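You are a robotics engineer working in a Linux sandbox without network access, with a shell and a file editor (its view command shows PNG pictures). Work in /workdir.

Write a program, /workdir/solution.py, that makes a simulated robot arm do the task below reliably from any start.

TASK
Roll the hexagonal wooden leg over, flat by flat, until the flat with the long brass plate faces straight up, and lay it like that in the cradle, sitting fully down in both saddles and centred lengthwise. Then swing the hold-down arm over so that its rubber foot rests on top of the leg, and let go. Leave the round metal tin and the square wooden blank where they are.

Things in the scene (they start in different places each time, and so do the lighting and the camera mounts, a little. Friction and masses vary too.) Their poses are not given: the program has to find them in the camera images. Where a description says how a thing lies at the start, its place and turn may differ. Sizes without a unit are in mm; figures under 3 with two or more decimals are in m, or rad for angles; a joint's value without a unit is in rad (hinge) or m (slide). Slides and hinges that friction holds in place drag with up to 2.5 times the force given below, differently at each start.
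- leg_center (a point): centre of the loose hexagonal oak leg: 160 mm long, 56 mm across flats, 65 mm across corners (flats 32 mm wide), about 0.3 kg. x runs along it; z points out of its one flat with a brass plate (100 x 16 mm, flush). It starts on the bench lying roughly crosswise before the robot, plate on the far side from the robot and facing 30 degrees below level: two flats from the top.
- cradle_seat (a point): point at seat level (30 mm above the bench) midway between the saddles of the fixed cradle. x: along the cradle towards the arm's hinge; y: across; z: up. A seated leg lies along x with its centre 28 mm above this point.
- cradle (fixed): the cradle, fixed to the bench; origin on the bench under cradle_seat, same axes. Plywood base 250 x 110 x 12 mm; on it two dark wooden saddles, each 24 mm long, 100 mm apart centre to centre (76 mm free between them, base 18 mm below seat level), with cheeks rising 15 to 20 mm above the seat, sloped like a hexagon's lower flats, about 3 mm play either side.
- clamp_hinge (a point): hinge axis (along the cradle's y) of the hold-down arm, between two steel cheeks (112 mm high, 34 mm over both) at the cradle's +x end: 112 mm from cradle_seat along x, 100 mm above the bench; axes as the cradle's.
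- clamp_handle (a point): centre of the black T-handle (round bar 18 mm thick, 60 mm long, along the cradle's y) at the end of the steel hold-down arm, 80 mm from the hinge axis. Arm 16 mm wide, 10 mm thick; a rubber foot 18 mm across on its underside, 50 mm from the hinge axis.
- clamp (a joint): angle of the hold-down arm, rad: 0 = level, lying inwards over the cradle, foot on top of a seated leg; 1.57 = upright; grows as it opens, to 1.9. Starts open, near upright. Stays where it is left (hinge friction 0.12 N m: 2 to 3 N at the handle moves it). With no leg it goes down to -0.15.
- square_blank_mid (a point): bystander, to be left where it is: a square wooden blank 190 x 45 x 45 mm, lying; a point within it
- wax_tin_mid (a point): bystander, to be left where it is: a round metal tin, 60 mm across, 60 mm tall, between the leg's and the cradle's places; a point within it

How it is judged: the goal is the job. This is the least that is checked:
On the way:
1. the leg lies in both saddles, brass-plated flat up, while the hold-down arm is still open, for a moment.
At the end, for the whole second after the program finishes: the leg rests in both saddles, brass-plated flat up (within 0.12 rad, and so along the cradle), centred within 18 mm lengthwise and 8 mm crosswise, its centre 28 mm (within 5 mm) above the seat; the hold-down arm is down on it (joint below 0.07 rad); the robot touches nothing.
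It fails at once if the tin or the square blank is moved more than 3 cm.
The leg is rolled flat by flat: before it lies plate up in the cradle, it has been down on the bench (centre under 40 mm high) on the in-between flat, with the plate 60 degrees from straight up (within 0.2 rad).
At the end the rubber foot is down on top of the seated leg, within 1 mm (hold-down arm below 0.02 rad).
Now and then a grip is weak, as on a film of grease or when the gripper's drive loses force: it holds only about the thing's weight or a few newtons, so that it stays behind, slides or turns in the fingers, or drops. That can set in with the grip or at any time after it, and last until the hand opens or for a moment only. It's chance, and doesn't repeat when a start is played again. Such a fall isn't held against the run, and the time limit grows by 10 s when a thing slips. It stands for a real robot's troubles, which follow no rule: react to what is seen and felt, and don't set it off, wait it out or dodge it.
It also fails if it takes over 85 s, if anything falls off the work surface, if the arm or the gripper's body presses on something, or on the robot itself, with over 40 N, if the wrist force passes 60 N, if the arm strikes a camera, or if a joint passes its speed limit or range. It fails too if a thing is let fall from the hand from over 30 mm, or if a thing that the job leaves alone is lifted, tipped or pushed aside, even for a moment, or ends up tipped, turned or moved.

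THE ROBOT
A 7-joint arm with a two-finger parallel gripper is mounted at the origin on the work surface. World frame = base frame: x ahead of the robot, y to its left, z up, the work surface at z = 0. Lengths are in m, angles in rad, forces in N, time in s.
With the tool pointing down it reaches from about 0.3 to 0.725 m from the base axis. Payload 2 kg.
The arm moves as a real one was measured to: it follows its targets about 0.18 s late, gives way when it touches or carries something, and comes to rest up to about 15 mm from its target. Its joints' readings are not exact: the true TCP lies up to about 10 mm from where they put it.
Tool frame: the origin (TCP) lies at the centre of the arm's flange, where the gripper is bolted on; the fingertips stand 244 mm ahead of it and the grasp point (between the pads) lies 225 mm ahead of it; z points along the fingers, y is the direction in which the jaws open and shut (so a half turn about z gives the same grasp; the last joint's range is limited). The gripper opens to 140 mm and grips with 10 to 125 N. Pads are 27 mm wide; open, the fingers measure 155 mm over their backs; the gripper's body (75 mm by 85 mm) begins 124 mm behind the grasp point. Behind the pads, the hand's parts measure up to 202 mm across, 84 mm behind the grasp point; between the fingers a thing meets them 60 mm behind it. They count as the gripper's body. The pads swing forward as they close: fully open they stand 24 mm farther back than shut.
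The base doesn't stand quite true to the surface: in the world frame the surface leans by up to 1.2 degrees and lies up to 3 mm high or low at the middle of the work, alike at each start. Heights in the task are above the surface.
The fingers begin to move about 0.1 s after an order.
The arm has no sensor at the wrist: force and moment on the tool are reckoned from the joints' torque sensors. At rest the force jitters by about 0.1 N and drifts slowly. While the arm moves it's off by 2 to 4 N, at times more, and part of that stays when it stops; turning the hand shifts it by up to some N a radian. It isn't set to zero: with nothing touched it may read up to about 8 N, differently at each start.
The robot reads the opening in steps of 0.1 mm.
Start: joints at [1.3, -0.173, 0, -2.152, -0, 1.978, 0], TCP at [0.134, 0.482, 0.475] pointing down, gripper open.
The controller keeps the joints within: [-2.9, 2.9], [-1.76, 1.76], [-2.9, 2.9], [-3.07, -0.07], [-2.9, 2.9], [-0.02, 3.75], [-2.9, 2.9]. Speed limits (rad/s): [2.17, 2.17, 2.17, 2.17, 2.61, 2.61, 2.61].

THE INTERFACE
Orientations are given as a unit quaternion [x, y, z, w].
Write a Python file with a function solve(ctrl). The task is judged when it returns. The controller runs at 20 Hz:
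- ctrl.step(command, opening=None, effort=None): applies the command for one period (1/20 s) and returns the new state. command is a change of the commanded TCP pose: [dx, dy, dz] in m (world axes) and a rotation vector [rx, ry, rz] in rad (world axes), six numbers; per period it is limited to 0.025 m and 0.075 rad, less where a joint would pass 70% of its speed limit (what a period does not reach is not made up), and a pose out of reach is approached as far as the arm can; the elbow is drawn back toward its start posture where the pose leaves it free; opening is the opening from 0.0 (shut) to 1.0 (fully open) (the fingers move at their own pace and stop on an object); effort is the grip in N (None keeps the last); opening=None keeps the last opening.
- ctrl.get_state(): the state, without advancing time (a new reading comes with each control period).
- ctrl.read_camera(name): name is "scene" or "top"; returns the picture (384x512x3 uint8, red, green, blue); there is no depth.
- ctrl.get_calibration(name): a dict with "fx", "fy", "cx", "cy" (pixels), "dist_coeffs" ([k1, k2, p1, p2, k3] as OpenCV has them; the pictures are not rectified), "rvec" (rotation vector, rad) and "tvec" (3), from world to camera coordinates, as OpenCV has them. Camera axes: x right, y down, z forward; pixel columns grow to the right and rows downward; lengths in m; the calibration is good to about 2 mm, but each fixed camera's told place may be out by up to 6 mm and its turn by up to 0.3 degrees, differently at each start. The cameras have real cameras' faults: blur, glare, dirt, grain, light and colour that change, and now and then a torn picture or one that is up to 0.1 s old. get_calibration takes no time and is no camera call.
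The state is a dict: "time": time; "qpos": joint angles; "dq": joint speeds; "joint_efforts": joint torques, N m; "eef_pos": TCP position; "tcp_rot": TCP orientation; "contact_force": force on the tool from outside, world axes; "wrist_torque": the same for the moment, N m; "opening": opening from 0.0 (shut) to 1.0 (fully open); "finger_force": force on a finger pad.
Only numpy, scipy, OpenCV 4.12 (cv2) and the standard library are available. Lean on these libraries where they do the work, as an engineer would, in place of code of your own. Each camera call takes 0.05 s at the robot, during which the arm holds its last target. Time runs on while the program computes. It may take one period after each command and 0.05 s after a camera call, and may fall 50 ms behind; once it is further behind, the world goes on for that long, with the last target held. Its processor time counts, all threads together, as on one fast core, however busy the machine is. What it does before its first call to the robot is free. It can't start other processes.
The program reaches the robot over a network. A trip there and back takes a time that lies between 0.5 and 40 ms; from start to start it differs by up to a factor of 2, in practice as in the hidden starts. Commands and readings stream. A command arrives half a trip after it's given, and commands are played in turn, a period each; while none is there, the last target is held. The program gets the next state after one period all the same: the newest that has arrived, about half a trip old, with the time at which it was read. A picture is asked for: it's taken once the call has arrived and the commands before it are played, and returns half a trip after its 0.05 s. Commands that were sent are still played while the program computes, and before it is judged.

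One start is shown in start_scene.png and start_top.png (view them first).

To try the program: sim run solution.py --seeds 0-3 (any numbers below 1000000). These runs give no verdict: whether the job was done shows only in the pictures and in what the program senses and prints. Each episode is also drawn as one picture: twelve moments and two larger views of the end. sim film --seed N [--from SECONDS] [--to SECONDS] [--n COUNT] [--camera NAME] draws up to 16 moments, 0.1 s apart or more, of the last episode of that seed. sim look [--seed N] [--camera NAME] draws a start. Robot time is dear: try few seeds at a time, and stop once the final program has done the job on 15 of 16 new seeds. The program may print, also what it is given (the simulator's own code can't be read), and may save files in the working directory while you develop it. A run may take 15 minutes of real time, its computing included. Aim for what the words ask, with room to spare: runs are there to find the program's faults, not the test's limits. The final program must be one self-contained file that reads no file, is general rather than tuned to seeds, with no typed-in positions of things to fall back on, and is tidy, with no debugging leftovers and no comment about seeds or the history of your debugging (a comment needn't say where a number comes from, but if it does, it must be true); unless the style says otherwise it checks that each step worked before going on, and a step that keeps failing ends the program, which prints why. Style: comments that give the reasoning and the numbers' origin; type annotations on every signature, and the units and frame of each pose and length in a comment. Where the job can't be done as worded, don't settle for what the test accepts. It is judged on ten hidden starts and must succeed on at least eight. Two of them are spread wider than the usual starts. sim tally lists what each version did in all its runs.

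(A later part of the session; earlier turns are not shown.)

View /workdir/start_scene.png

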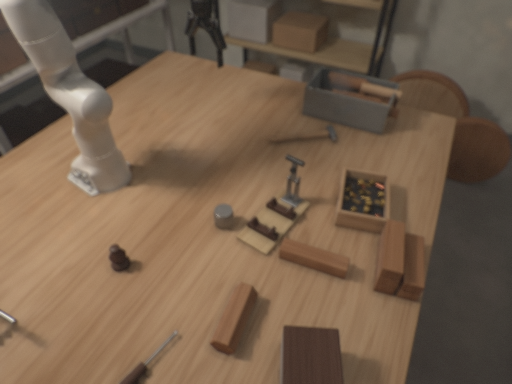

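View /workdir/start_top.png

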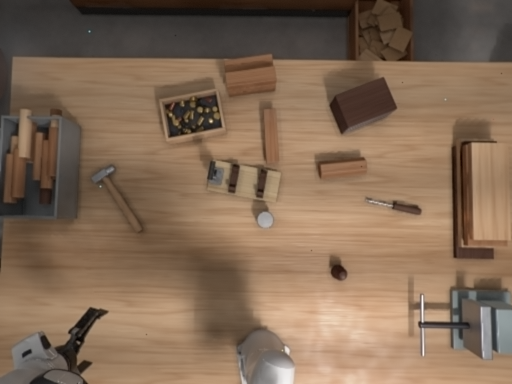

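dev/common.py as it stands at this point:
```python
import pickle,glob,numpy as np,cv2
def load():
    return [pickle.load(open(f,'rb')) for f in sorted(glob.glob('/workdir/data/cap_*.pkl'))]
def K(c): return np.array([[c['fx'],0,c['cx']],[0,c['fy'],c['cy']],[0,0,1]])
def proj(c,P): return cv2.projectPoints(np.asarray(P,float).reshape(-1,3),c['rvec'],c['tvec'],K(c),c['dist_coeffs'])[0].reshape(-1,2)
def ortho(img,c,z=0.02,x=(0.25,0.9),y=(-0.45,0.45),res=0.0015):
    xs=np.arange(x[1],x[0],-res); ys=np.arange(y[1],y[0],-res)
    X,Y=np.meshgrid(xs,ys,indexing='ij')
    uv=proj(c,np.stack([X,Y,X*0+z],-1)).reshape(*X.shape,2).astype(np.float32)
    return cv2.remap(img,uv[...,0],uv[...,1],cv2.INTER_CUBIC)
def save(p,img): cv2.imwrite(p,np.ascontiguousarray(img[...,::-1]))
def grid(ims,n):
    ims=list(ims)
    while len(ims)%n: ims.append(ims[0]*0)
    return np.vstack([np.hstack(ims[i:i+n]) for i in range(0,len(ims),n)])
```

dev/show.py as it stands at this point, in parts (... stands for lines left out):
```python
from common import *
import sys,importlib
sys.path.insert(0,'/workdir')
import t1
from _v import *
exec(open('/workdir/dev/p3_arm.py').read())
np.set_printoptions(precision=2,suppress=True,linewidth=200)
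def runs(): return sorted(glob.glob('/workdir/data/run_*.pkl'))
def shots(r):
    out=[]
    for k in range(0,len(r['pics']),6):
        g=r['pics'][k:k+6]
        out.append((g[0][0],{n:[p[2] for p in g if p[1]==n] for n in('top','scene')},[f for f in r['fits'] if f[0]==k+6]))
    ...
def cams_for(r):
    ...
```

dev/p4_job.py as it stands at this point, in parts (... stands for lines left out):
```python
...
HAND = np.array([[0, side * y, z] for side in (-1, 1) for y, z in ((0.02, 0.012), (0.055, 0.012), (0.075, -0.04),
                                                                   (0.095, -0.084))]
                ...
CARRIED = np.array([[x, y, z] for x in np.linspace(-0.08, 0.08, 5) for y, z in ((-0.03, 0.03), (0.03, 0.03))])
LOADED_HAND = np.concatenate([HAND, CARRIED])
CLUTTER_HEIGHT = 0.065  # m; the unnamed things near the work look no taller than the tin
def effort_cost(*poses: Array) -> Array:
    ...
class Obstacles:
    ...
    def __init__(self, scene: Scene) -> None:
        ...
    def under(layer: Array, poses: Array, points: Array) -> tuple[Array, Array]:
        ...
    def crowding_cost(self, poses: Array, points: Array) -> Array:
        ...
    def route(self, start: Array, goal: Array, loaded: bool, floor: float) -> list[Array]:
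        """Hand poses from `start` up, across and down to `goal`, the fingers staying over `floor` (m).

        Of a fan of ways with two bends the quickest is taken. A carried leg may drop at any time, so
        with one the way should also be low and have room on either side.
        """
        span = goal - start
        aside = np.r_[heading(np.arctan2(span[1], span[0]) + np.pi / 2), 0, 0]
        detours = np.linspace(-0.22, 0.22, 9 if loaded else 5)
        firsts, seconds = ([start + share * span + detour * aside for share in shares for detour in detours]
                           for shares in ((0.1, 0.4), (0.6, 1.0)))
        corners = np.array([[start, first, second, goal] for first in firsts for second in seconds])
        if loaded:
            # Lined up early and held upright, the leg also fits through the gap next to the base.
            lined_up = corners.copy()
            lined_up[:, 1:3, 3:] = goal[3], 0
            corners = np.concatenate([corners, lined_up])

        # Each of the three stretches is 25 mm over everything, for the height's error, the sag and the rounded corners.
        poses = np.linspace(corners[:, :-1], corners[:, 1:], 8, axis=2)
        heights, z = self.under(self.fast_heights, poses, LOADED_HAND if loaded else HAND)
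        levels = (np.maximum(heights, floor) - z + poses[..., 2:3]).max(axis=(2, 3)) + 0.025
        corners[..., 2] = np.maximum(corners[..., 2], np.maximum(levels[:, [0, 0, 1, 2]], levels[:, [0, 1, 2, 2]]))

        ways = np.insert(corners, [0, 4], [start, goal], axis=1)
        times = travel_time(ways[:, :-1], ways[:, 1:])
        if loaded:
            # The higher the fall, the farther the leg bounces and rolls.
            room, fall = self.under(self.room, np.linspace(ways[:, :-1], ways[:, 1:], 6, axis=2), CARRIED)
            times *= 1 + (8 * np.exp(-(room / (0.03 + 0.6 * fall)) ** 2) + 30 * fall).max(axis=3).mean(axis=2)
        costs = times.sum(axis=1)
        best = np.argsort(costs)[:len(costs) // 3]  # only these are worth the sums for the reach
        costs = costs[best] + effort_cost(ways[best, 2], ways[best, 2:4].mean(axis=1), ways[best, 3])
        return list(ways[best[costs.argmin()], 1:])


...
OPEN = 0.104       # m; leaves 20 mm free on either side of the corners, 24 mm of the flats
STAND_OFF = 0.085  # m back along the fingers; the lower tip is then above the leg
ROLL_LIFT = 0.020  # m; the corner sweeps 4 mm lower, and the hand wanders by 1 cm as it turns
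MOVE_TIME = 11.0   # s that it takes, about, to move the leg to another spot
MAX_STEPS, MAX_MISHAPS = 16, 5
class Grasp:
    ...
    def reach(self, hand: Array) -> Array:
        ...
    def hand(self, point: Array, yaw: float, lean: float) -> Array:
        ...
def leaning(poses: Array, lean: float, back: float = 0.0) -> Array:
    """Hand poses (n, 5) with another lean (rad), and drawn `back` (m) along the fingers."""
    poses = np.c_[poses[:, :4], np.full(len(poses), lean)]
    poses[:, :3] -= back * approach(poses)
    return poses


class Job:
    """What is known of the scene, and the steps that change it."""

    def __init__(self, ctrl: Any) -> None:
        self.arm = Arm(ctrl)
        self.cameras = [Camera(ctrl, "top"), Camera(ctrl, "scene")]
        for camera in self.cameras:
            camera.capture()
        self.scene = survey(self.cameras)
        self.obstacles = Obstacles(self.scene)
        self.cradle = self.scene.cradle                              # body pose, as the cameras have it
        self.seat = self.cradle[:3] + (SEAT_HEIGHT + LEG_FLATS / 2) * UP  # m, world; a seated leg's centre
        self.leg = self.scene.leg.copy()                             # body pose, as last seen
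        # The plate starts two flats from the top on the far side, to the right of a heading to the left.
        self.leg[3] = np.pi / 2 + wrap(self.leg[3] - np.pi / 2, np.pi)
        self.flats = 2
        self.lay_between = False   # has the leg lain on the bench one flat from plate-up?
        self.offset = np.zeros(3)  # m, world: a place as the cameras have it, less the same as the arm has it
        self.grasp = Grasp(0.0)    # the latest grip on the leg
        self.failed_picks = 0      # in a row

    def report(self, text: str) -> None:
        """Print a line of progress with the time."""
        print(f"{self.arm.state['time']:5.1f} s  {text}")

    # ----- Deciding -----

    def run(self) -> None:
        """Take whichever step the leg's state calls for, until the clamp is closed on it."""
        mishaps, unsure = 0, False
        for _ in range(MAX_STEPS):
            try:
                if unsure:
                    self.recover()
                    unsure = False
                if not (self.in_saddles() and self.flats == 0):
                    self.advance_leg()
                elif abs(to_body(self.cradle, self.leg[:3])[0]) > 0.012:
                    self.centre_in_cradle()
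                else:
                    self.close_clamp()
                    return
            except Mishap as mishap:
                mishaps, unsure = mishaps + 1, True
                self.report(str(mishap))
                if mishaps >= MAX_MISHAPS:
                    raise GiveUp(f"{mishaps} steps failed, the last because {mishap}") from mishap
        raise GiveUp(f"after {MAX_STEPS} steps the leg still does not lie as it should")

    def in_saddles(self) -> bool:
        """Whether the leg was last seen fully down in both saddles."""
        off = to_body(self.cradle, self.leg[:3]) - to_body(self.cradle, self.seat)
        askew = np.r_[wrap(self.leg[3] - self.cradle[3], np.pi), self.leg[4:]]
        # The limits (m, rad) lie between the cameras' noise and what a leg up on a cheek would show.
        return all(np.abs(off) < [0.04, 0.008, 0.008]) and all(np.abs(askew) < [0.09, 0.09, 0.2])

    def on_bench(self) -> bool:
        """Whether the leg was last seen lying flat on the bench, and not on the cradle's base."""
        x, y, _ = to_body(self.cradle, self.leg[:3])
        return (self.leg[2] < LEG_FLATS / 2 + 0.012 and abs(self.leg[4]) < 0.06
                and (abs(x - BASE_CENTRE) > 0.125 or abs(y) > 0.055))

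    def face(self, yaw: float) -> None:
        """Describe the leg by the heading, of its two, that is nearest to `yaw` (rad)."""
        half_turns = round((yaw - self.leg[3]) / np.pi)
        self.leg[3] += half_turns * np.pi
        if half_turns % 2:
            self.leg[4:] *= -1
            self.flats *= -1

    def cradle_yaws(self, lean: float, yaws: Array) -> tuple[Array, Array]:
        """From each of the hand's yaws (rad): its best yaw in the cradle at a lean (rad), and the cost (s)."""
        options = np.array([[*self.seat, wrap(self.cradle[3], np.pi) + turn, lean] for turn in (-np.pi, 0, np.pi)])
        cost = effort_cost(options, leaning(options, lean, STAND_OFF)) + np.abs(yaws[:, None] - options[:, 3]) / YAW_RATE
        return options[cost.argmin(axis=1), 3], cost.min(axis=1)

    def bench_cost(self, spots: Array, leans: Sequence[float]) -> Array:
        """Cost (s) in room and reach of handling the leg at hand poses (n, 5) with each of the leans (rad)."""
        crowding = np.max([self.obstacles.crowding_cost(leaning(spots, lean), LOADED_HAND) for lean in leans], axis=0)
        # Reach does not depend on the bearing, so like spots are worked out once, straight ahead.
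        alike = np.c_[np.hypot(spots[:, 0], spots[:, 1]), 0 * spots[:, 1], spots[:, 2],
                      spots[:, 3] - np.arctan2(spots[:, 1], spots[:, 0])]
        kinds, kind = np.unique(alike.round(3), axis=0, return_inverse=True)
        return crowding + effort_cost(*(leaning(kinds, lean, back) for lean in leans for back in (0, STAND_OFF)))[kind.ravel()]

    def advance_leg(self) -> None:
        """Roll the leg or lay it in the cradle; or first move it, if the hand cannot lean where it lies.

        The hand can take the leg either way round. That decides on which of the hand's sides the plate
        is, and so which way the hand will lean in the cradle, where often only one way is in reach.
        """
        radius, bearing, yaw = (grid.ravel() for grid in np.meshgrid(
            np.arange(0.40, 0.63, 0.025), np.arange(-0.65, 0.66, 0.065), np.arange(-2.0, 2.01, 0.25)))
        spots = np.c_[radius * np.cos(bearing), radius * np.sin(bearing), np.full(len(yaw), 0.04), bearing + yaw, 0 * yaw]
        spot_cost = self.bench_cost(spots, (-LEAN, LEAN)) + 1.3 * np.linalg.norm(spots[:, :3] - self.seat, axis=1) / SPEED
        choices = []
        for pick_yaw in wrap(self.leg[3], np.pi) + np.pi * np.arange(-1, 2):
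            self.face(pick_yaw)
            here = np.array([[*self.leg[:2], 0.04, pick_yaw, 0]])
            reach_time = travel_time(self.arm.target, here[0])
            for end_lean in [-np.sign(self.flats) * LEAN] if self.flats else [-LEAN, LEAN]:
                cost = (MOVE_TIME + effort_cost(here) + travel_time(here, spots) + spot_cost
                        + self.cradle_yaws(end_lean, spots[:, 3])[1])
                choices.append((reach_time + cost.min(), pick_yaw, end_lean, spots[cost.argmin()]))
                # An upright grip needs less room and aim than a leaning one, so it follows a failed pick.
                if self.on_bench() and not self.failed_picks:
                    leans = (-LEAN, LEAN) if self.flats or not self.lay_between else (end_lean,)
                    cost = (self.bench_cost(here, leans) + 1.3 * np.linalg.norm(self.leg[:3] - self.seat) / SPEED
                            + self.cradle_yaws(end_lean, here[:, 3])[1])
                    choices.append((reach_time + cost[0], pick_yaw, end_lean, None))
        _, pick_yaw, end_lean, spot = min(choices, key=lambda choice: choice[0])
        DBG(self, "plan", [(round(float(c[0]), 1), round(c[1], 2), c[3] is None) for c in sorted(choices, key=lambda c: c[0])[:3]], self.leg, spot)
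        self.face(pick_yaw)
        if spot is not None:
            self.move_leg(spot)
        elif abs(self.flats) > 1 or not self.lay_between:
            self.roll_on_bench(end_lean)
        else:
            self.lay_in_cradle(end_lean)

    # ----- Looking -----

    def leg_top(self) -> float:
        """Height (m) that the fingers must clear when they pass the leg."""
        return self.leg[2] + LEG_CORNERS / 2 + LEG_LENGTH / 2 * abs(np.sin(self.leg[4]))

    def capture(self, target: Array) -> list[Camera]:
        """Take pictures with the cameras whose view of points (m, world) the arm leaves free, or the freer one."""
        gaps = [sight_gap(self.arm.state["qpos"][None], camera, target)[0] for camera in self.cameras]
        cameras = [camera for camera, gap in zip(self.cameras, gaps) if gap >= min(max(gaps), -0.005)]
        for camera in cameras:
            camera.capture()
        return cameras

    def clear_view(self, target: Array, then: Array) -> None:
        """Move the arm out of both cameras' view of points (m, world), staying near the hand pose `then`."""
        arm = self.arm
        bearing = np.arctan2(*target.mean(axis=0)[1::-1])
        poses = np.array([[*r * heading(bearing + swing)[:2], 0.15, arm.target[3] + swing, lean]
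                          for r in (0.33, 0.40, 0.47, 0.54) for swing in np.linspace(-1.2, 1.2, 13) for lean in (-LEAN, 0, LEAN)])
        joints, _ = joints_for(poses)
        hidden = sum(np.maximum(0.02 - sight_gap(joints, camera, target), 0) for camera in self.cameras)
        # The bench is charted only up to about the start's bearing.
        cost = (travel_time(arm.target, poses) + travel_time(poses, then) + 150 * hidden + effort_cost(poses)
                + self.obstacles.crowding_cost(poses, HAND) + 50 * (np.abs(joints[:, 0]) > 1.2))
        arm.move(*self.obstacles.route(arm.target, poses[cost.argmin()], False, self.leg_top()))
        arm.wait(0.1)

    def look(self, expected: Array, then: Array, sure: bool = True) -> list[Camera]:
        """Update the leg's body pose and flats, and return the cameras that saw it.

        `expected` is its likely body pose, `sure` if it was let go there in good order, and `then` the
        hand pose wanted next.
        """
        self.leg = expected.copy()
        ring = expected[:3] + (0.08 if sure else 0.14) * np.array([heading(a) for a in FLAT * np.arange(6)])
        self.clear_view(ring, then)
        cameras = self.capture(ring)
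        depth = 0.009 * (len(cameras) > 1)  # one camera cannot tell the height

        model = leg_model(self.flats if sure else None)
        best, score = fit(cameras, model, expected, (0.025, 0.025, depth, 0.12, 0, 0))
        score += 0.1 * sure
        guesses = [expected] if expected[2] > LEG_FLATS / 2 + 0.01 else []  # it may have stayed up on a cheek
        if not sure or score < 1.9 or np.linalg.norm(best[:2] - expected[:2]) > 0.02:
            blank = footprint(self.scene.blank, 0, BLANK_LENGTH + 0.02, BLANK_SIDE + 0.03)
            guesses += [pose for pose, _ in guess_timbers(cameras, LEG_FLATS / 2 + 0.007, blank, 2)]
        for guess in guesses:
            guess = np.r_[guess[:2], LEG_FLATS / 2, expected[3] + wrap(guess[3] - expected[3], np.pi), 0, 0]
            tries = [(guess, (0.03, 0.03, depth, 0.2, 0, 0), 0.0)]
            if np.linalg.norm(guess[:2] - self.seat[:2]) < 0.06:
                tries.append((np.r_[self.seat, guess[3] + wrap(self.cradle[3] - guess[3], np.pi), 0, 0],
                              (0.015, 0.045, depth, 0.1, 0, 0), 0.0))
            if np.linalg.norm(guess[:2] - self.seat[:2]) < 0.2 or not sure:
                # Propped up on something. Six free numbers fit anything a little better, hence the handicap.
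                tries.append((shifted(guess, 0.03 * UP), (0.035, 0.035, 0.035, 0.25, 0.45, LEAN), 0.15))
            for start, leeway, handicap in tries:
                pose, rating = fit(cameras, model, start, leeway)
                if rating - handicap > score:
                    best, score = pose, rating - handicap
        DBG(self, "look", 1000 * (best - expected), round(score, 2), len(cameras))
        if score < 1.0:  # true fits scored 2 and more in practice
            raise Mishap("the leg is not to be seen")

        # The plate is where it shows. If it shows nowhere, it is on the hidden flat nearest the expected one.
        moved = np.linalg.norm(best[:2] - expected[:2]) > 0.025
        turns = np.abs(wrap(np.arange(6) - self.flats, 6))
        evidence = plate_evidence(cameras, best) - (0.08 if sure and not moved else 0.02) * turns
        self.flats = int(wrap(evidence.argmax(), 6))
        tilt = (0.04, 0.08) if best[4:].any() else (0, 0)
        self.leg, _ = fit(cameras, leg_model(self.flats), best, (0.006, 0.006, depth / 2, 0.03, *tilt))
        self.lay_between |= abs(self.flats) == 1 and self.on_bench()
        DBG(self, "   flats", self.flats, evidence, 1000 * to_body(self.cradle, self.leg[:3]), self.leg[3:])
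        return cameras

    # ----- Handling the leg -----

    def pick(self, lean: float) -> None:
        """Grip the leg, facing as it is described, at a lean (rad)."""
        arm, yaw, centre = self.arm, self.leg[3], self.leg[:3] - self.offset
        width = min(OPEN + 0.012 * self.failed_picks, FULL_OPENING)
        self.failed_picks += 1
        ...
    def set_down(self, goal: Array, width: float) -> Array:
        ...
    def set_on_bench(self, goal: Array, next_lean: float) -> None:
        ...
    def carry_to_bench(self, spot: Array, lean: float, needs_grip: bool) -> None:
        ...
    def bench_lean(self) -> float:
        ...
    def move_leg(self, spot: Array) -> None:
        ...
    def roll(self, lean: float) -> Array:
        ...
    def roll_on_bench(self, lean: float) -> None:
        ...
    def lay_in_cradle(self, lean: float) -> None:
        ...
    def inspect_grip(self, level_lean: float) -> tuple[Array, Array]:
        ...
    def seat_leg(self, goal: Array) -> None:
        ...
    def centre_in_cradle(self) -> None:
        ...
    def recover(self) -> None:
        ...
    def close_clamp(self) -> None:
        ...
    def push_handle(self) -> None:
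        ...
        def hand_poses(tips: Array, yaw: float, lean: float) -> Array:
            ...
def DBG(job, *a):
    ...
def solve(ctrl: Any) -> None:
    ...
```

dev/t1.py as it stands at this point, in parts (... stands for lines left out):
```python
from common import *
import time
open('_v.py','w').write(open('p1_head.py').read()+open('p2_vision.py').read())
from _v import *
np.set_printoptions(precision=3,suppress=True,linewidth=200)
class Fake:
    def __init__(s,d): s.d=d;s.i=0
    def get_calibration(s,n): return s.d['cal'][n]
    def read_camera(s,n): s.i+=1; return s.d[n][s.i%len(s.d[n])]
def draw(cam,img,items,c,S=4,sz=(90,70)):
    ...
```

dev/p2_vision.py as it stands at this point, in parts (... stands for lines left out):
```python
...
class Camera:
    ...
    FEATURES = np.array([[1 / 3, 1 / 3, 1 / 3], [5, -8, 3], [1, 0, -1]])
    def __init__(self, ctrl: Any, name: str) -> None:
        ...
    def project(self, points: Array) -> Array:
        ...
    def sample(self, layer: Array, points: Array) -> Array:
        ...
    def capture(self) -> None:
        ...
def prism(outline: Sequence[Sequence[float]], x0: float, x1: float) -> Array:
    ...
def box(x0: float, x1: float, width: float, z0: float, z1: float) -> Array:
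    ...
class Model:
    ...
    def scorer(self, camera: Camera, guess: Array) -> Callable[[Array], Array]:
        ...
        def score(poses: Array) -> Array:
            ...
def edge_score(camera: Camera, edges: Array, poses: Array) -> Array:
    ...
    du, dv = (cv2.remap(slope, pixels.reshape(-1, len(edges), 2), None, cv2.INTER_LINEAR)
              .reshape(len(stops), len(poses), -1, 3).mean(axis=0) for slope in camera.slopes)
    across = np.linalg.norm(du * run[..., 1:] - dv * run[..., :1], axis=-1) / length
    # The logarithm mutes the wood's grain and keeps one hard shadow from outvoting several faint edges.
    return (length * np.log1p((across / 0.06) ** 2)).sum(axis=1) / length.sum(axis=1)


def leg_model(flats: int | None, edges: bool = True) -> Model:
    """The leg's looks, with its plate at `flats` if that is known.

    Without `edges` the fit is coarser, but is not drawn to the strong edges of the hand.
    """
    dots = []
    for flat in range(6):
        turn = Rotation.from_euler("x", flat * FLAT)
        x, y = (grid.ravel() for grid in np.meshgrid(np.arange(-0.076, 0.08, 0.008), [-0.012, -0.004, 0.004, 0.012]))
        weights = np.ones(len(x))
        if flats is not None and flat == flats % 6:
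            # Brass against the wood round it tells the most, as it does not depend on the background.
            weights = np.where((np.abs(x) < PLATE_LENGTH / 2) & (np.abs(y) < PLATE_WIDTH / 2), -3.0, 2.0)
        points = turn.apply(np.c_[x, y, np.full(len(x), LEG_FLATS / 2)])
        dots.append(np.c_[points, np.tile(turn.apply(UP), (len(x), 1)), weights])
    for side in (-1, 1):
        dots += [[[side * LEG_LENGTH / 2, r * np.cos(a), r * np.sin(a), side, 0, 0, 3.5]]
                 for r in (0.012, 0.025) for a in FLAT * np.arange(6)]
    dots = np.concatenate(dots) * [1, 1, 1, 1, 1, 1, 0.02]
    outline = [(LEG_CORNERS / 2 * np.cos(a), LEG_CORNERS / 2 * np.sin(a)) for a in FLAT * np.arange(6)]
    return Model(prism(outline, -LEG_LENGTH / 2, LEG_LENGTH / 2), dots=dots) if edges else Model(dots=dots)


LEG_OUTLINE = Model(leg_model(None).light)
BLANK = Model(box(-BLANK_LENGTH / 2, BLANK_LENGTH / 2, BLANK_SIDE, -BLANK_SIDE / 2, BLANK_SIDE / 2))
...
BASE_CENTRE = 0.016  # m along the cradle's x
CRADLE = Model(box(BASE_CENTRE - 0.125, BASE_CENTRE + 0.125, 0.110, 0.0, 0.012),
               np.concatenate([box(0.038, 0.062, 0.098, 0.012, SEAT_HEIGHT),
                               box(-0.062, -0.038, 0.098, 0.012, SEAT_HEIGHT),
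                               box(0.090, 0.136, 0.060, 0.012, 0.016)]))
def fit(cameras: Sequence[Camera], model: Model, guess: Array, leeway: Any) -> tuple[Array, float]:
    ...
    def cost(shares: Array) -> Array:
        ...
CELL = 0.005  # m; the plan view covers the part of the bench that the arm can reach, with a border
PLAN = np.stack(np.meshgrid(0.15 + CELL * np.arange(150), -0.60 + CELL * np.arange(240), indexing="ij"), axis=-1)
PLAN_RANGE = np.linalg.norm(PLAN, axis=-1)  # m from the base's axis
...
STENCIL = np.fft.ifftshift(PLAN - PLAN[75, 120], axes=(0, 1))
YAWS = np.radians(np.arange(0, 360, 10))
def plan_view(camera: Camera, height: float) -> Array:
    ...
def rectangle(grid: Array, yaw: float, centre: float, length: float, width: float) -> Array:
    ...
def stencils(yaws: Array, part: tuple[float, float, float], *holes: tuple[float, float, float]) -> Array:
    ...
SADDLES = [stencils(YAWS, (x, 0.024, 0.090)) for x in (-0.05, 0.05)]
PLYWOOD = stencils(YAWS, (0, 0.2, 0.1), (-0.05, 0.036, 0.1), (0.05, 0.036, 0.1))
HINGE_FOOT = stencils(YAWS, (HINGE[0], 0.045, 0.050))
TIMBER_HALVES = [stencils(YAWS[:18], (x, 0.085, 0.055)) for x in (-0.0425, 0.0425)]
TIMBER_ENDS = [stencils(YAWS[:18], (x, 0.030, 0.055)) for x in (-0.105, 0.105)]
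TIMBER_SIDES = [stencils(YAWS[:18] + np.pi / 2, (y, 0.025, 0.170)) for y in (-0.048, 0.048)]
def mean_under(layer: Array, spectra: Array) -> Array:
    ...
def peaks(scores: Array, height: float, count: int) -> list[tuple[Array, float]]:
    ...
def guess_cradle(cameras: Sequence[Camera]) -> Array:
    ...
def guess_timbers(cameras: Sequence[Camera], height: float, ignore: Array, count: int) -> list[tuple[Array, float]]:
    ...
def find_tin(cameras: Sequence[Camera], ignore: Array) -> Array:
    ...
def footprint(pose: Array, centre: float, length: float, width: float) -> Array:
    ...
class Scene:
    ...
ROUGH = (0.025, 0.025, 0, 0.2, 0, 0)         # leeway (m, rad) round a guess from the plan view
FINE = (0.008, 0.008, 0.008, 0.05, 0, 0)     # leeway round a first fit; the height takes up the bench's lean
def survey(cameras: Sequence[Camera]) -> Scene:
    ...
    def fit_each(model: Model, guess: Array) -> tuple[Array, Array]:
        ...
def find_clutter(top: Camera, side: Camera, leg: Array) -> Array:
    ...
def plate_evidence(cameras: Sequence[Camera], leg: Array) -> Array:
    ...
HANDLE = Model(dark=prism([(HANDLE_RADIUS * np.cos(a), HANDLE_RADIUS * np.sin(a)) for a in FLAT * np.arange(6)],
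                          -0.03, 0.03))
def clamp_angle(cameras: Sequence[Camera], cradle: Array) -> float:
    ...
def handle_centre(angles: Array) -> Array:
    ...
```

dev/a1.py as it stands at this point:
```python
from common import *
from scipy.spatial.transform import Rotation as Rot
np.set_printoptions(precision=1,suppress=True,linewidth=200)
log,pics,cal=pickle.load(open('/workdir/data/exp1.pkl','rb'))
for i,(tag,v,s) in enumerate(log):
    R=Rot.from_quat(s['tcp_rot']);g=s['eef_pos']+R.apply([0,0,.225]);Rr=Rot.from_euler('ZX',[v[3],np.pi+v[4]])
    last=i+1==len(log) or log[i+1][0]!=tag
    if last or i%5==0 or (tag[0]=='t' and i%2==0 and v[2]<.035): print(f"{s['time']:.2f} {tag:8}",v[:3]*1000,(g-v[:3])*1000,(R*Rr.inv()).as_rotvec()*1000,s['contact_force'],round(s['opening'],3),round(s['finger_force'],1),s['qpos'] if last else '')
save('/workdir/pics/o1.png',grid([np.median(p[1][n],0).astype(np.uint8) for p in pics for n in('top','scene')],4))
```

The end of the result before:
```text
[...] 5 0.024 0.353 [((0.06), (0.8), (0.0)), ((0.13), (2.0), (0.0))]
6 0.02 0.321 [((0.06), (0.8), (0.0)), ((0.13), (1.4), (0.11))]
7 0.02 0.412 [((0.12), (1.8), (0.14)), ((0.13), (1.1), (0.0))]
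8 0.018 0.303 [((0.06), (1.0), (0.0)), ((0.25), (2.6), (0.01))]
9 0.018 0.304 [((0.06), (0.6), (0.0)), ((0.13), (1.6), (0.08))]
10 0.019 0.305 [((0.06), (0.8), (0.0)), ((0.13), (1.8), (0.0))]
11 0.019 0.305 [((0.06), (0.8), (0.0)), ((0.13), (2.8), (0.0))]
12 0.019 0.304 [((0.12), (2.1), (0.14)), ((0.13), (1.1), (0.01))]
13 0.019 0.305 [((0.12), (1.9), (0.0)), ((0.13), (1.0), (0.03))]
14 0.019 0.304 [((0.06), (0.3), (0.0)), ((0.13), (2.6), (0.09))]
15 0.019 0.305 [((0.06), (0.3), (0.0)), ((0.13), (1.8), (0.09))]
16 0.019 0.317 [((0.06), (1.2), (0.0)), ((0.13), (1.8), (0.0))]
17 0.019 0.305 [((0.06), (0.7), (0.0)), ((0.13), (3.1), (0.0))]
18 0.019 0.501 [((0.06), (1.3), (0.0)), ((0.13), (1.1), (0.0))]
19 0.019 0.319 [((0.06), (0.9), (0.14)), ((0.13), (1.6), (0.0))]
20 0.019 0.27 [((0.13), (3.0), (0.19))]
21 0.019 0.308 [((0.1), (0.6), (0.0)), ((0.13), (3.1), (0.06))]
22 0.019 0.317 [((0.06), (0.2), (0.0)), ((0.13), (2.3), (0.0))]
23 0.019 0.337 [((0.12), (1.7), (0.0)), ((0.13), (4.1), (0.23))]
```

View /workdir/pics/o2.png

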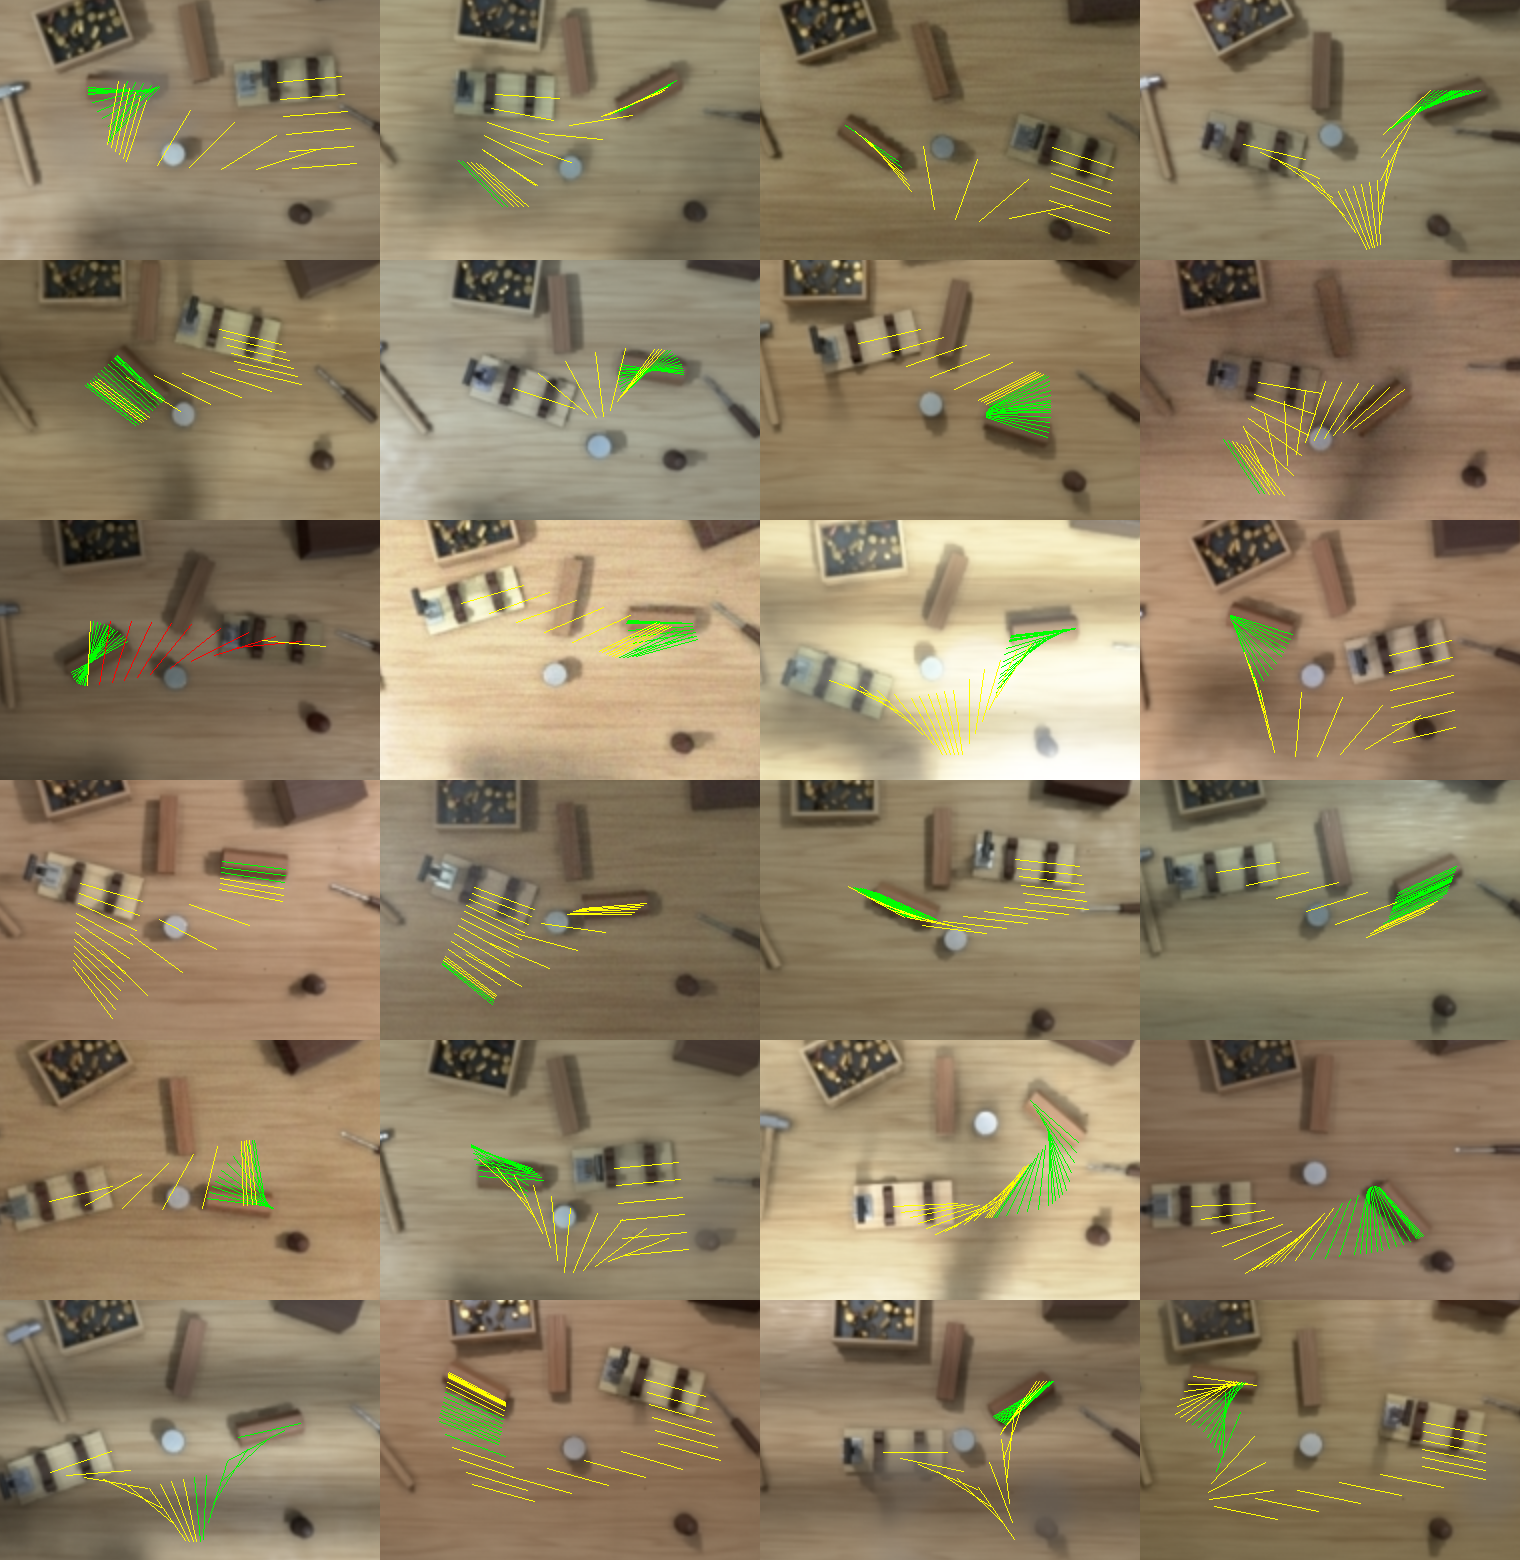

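```bash
cd /workdir/dev; sed -i 's|+ 30 \* fall).max(axis=3)|+ (fall / 0.05) ** 2).max(axis=3)|' p4_job.py; grep -n "fall" p4_job.py; python3 t5.py | sed 's/np.float64//g'
cat > t6.py <<'EOF'
from common import *
import t1
from _all import *
np.set_printoptions(precision=3,suppress=True,linewidth=200)
r=pickle.load(open(sorted(glob.glob('/workdir/data/run_*.pkl'))[3],'rb'))
for f in r['fits']:
    if f[0]>6: print(f[0],round(r['log'][r['pics'][f[0]-1][0]-1][0]['time'],1),f[1],f[4],f[6],round(f[7],2))
print([f[6] for f in r['fits'] if f[3]=='CRADLE'][-1])
EOF
python3 t6.py
```

```text
31:        self.nearness = np.zeros(PLAN.shape[:2])      # 1 on a thing, falling to 0 at 60 mm from it
87:            # The higher the fall, the farther the leg bounces and rolls.
88:            room, fall = self.under(self.room, np.linspace(ways[:, :-1], ways[:, 1:], 6, axis=2), CARRIED)
89:            times *= 1 + (8 * np.exp(-(room / (0.03 + 0.6 * fall)) ** 2) + (fall / 0.05) ** 2).max(axis=3).mean(axis=2)
0 0.017 0.258 [((0.06), (1.3), (0.0)), ((0.13), (2.8), (0.0))]
1 0.018 0.544 [((0.12), (1.9), (0.28)), ((0.13), (1.2), (0.14))]
2 0.019 0.271 [((0.13), (3.2), (0.03))]
3 0.018 0.318 [((0.06), (0.5), (0.0)), ((0.13), (2.4), (0.0))]
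4 0.019 0.321 [((0.06), (0.6), (0.0)), ((0.13), (2.0), (0.11))]
5 0.02 0.337 [((0.06), (0.8), (0.0)), ((0.13), (2.0), (0.0))]
6 0.018 0.54 [((0.06), (0.8), (0.0)), ((0.13), (1.4), (0.11))]
7 0.018 0.305 [((0.12), (1.8), (0.14)), ((0.13), (1.1), (0.0))]
8 0.018 0.274 [((0.06), (1.0), (0.0)), ((0.13), (3.8), (0.01))]
9 0.022 0.352 [((0.06), (0.6), (0.0)), ((0.13), (1.6), (0.08))]
10 0.02 0.369 [((0.06), (0.8), (0.0)), ((0.13), (1.8), (0.0))]
11 0.019 0.334 [((0.06), (0.8), (0.0)), ((0.13), (2.8), (0.0))]
12 0.028 0.367 [((0.12), (2.1), (0.14)), ((0.13), (1.1), (0.01))]
13 0.02 0.335 [((0.12), (1.8), (0.18)), ((0.13), (1.0), (0.03))]
14 0.019 0.336 [((0.06), (0.3), (0.0)), ((0.13), (2.6), (0.09))]
15 0.02 0.353 [((0.06), (0.3), (0.0)), ((0.13), (1.8), (0.09))]
16 0.019 0.351 [((0.06), (1.2), (0.0)), ((0.13), (1.8), (0.0))]
17 0.02 0.298 [((0.06), (0.7), (0.0)), ((0.13), (3.1), (0.0))]
18 0.039 0.521 [((0.06), (1.3), (0.0)), ((0.13), (1.1), (0.0))]
19 0.019 0.321 [((0.06), (0.9), (0.14)), ((0.13), (1.6), (0.0))]
20 0.019 0.283 [((0.13), (3.0), (0.19))]
21 0.022 0.334 [((0.1), (0.6), (0.0)), ((0.13), (3.1), (0.06))]
22 0.019 0.462 [((0.06), (0.2), (0.0)), ((0.13), (2.3), (0.0))]
23 0.019 0.321 [((0.12), (1.7), (0.0)), ((0.13), (4.1), (0.23))]
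12 12.8 ['top', 'scene'] [0.337 0.223 0.028 0.602 0.    0.   ] [0.334 0.219 0.027 0.607 0.    0.   ] 1.89
12 12.8 ['top', 'scene'] [0.334 0.219 0.027 0.607 0.    0.   ] [0.333 0.219 0.027 0.608 0.    0.   ] 1.89
18 23.6 ['top', 'scene'] [0.335 0.222 0.028 0.613 0.    0.   ] [0.336 0.229 0.026 0.617 0.    0.   ] 2.09
18 23.6 ['top', 'scene'] [0.336 0.229 0.026 0.617 0.    0.   ] [0.336 0.229 0.025 0.618 0.    0.   ] 2.09
24 32.4 ['top', 'scene'] [0.53  0.105 0.103 1.382 0.    0.006] [0.531 0.114 0.102 1.382 0.    0.006] 2.09
24 32.4 ['top', 'scene'] [0.53  0.105 0.103 1.382 0.    0.006] [ 0.531  0.114  0.102  1.375 -0.012  0.006] 2.09
30 36.2 ['top', 'scene'] [0.54  0.092 0.028 1.396 0.    0.   ] [0.516 0.114 0.026 1.405 0.    0.   ] 1.52
30 36.2 ['top', 'scene'] [0.505 0.075 0.028 2.618 0.    0.   ] [0.511 0.076 0.031 2.472 0.    0.   ] 0.84
30 36.2 ['top', 'scene'] [0.505 0.075 0.058 2.618 0.    0.   ] [ 0.514  0.085  0.026  2.454  0.448 -0.451] 1.04
30 36.2 ['top', 'scene'] [0.545 0.22  0.028 1.222 0.    0.   ] [0.541 0.217 0.027 1.256 0.    0.   ] 1.17
30 36.2 ['top', 'scene'] [0.545 0.22  0.058 1.222 0.    0.   ] [ 0.549  0.208  0.053  1.355 -0.043  0.099] 1.2
30 36.2 ['top', 'scene'] [0.516 0.114 0.026 1.405 0.    0.   ] [0.516 0.114 0.025 1.404 0.    0.   ] 1.5
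36 47.0 ['top', 'scene'] [0.333 0.225 0.028 0.583 0.    0.   ] [0.326 0.224 0.023 0.54  0.    0.   ] 1.34
36 47.0 ['top', 'scene'] [0.325 0.205 0.028 0.175 0.    0.   ] [0.336 0.211 0.03  0.272 0.    0.   ] 1.26
36 47.0 ['top', 'scene'] [0.545 0.245 0.028 1.571 0.    0.   ] [0.554 0.252 0.032 1.68  0.    0.   ] 0.86
36 47.0 ['top', 'scene'] [0.545 0.245 0.058 1.571 0.    0.   ] [ 0.558  0.251  0.056  1.355 -0.147  0.216] 1.0
36 47.0 ['top', 'scene'] [0.326 0.224 0.023 0.54  0.    0.   ] [0.325 0.225 0.024 0.538 0.    0.   ] 2.02
39 54.1 ['scene'] [ 0.526  0.102  0.102  1.375  0.    -0.007] [ 0.528  0.101  0.102  1.375  0.    -0.007] 2.03
39 54.1 ['scene'] [ 0.526  0.102  0.102  1.375  0.    -0.007] [ 0.528  0.101  0.102  1.407  0.056 -0.007] 2.04
45 60.5 ['top', 'scene'] [0.537 0.14  0.058 1.393 0.    0.   ] [0.54  0.141 0.057 1.406 0.    0.   ] 2.28
45 60.5 ['top', 'scene'] [0.537 0.14  0.028 1.393 0.    0.   ] [0.539 0.144 0.037 1.446 0.    0.   ] 1.8
45 60.5 ['top', 'scene'] [0.537 0.14  0.058 1.397 0.    0.   ] [0.54  0.141 0.057 1.403 0.    0.   ] 2.28
45 60.5 ['top', 'scene'] [0.537 0.14  0.058 1.393 0.    0.   ] [0.539 0.14  0.057 1.41  0.016 0.042] 2.3
45 60.5 ['top', 'scene'] [0.54  0.141 0.057 1.406 0.    0.   ] [0.54  0.141 0.057 1.407 0.    0.   ] 2.29
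51 68.9 ['top', 'scene'] [0.54  0.141 0.057 1.407 0.    0.   ] [0.54  0.141 0.057 1.41  0.    0.   ] 2.08
51 68.9 ['top', 'scene'] [0.54  0.141 0.028 1.407 0.    0.   ] [0.532 0.154 0.037 1.378 0.    0.   ] 1.71
51 68.9 ['top', 'scene'] [0.537 0.14  0.058 1.397 0.    0.   ] [0.54  0.141 0.057 1.411 0.    0.   ] 2.08
51 68.9 ['top', 'scene'] [0.54  0.141 0.058 1.407 0.    0.   ] [ 0.538  0.142  0.056  1.405 -0.013  0.055] 2.09
51 68.9 ['top', 'scene'] [0.54  0.141 0.057 1.41  0.    0.   ] [0.54  0.141 0.057 1.411 0.    0.   ] 2.08
[ 0.537  0.14  -0.     1.397  0.     0.   ]
```

```bash
cd /workdir/dev; python3 - <<'EOF'
s=open('p2_vision.py').read()
old=s[s.index("        weights = np.ones(len(x))\n"):s.index("        points = turn.apply(np.c_[x, y")]
new='''        plate = (np.abs(x) < PLATE_LENGTH / 2) & (np.abs(y) < PLATE_WIDTH / 2)
        if flats is None:
            weights = np.where(plate, 0.0, 1.4)  # the plate may be on any flat
        elif flat == flats % 6:
            # Brass against the wood round it tells the most, as it does not depend on the background.
            weights = np.where(plate, -3.0, 2.0)
        else:
            weights = np.ones(len(x))
'''
s=s.replace(old,new)
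s=s.replace('''def leg_model(flats: int | None, edges: bool = True) -> Model:
    """The leg's looks, with its plate at `flats` if that is known.

    Without `edges` the fit is coarser, but is not drawn to the strong edges of the hand.
    """''','''def leg_model(flats: int | None) -> Model:
    """The leg's looks, with its plate at `flats` if that is known."""''')
s=s.replace("dots=dots) if edges else Model(dots=dots)","dots=dots)")
open('p2_vision.py','w').write(s)

s=open('p4_job.py').read()
a=s.index("        depth = 0.009 * (len(cameras) > 1)"); b=s.index("        # The plate is where it shows.")
s=s[:a]+'''        depth = 0.009 * (len(cameras) > 1)  # m of leeway in height, which one camera cannot tell
        best = self.locate(cameras, expected, sure, depth)

'''+s[b:]
s=s.replace('''    # ----- Handling the leg -----
''','''    def locate(self, cameras: Sequence[Camera], expected: Array, sure: bool, depth: float) -> Array:
        """The leg's body pose: near `expected` if it fits well there, else wherever it fits best."""
        nearby = (0.025, 0.025, depth, 0.12, 0, 0)
        model = leg_model(self.flats)
        best, score = fit(cameras, model, expected, nearby)
        guesses = [expected] if self.over_cradle(expected) else []  # it may have stayed up on a cheek
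        # In practice a leg that lay as expected scored 1.8 and more.
        if not sure or score < 1.7 or np.linalg.norm(best[:2] - expected[:2]) > 0.02:
            model = leg_model(None)
            best, score = fit(cameras, model, expected, nearby)
            blank = footprint(self.scene.blank, 0, BLANK_LENGTH + 0.02, BLANK_SIDE + 0.03)
            guesses = [expected, *(pose for pose, _ in guess_timbers(cameras, LEG_FLATS / 2 + 0.007, blank, 2))]
        fits = [(best, score + 0.1 * sure)]
        for guess in guesses:
            guess = np.r_[guess[:2], LEG_FLATS / 2, expected[3] + wrap(guess[3] - expected[3], np.pi), 0, 0]
            fits.append(fit(cameras, model, guess, (0.03, 0.03, depth, 0.2, 0, 0)))
            from_seat = np.linalg.norm(guess[:2] - self.seat[:2])
            if from_seat < 0.06:
                seated = np.r_[self.seat, guess[3] + wrap(self.cradle[3] - guess[3], np.pi), 0, 0]
                fits.append(fit(cameras, model, seated, (0.015, 0.045, depth, 0.1, 0, 0)))
            if from_seat < 0.2 or not sure:
                # Propped up on something. Six free numbers fit anything a little better, hence the handicap.
                pose, score = fit(cameras, model, shifted(guess, 0.03 * UP), (0.035, 0.035, 0.035, 0.25, 0.45, LEAN))
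                fits.append((pose, score - 0.15))
        # A leg over the cradle cannot lie as low as one on the bench.
        best, score = max(fits, key=lambda each: each[1] - (self.over_cradle(each[0]) and each[0][2] < self.cradle[2] + 0.036))
        DBG(self, "look", 1000 * (best - expected), round(score, 2), len(cameras), len(fits))
        if score < 1.0:
            raise Mishap("the leg is not to be seen")
        return best

    # ----- Handling the leg -----
''')
old=s[s.index("    def on_bench(self)"):s.index("    def face(self")]
new='''    def over_cradle(self, leg: Array) -> bool:
        """Whether the centre of a leg at this body pose is over the cradle's base."""
        x, y, _ = to_body(self.cradle, leg[:3])
        return abs(x - BASE_CENTRE) < 0.125 and abs(y) < 0.055

    def on_bench(self) -> bool:
        """Whether the leg was last seen lying flat on the bench."""
        return self.leg[2] < LEG_FLATS / 2 + 0.012 and abs(self.leg[4]) < 0.06 and not self.over_cradle(self.leg)

'''
s=s.replace(old,new)
open('p4_job.py','w').write(s)
EOF
cat > t7.py <<'EOF'
from common import *
import time, t1
open('_all.py','w').write(''.join(open(f).read() for f in ('p1_head.py','p2_vision.py','p3_arm.py','p4_job.py')))
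import _all as A
from _all import *
np.set_printoptions(precision=3,suppress=True,linewidth=200)
class F(t1.Fake):
    def get_state(s): return dict(time=0,qpos=np.array([1.3,-.173,0,-2.152,0,1.978,0]),eef_pos=np.array([.134,.482,.475]),tcp_rot=tool_turn(np.array([0,0,0,1.3,0.])).as_quat(),contact_force=np.zeros(3))
ims=[]
for idx,k,sure,flats in ((3,30,False,0),(3,36,True,1),(3,12,True,-2),(0,12,False,-2),(2,24,False,0),(1,18,False,-1),(3,45,False,0)):
    r=pickle.load(open(sorted(glob.glob('/workdir/data/run_*.pkl'))[idx],'rb'))
    fr=lambda k:{n:[p[2] for p in r['pics'][k-6:k] if p[1]==n] for n in('top','scene')}
    d=dict(cal=r['cal'],**fr(6)); j=Job(F(d)); d.update(fr(k))
    exp=[f for f in r['fits'] if f[0]==k][0][4]
    j.clear_view=lambda *a:None; j.flats=flats
    t=time.process_time(); j.look(exp,None,sure); print(idx,k,'t',round(time.process_time()-t,2),j.leg,j.flats)
    for c in j.cameras:
        im=np.median(d[c.name],0).astype(np.uint8)
        ims.append(np.vstack([t1.draw(c,im,[],j.leg[:3],3,(100,80)),t1.draw(c,im,[(LEG_OUTLINE,j.leg)],j.leg[:3],3,(100,80))]))
save('/workdir/pics/o1.png',grid(ims,6))
EOF
python3 t7.py
```

View /workdir/pics/o1.png

```text
  0.0       look [-7.57 19.63 27.93 26.74  0.    0.  ] 1.92 2 8
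  0.0          flats 0 [ 0.66 -0.07 -0.04 -0.06 -0.04 -0.07] [-29.35  -0.69  55.92] [1.42 0.   0.  ]
3 30 t 1.56 [0.53 0.11 0.06 1.42 0.   0.  ] 0
  0.0       look [ -7.4   -0.61  -4.89 -40.18   0.     0.  ] 1.83 2 5
  0.0          flats 0 [ 0.36 -0.35 -0.13 -0.16 -0.24 -0.16] [ 46.45 224.17  23.48] [0.54 0.   0.  ]
3 36 t 0.95 [0.32 0.22 0.02 0.54 0.   0.  ] 0
  0.0       look [-3.47 -3.47 -1.13  5.28  0.    0.  ] 1.99 2 1
  0.0          flats -2 [-0.43 -0.47 -0.21 -0.08  0.   -0.1 ] [ 42.41 214.42  27.11] [0.61 0.   0.  ]
3 12 t 0.24 [0.33 0.22 0.03 0.61 0.   0.  ] -2
  0.0       look [  -2.28  -78.79    1.06 -178.      0.      0.  ] 2.0 2 7
  0.0          flats -1 [-0.4  -0.14 -0.04 -0.02  0.    0.04] [-212.78  153.83   29.34] [-0.33  0.    0.  ]
0 12 t 1.51 [ 0.35 -0.04  0.03 -0.33  0.    0.  ] -1
  0.0       look [   4.59    4.16   -2.62 -317.39    0.      0.  ] 1.72 2 7
  0.0          flats 1 [-0.32  0.13 -0.04 -0.06 -0.04 -0.09] [279.06  68.96  22.54] [-0.95  0.    0.  ]
2 24 t 1.47 [ 0.5   0.06  0.03 -0.95  0.    0.  ] 1
  0.0       look [ 14.23  10.07   2.83 -31.62   0.     0.  ] 2.03 2 8
  0.0          flats -2 [-0.42 -0.12 -0.06 -0.04 -0.02 -0.11] [-323.96  193.15   34.02] [-1.1  0.   0. ]
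1 18 t 1.6 [ 0.54 -0.17  0.03 -1.1   0.    0.  ] -2
  0.0       look [ 3.24  0.58 -0.45 12.45  0.    0.  ] 1.9 2 10
  0.0          flats 0 [ 0.77 -0.21 -0.04 -0.06 -0.04 -0.  ] [ 1.01 -2.92 57.54] [1.41 0.   0.  ]
3 45 t 1.72 [0.54 0.14 0.06 1.41 0.   0.  ] 0
```

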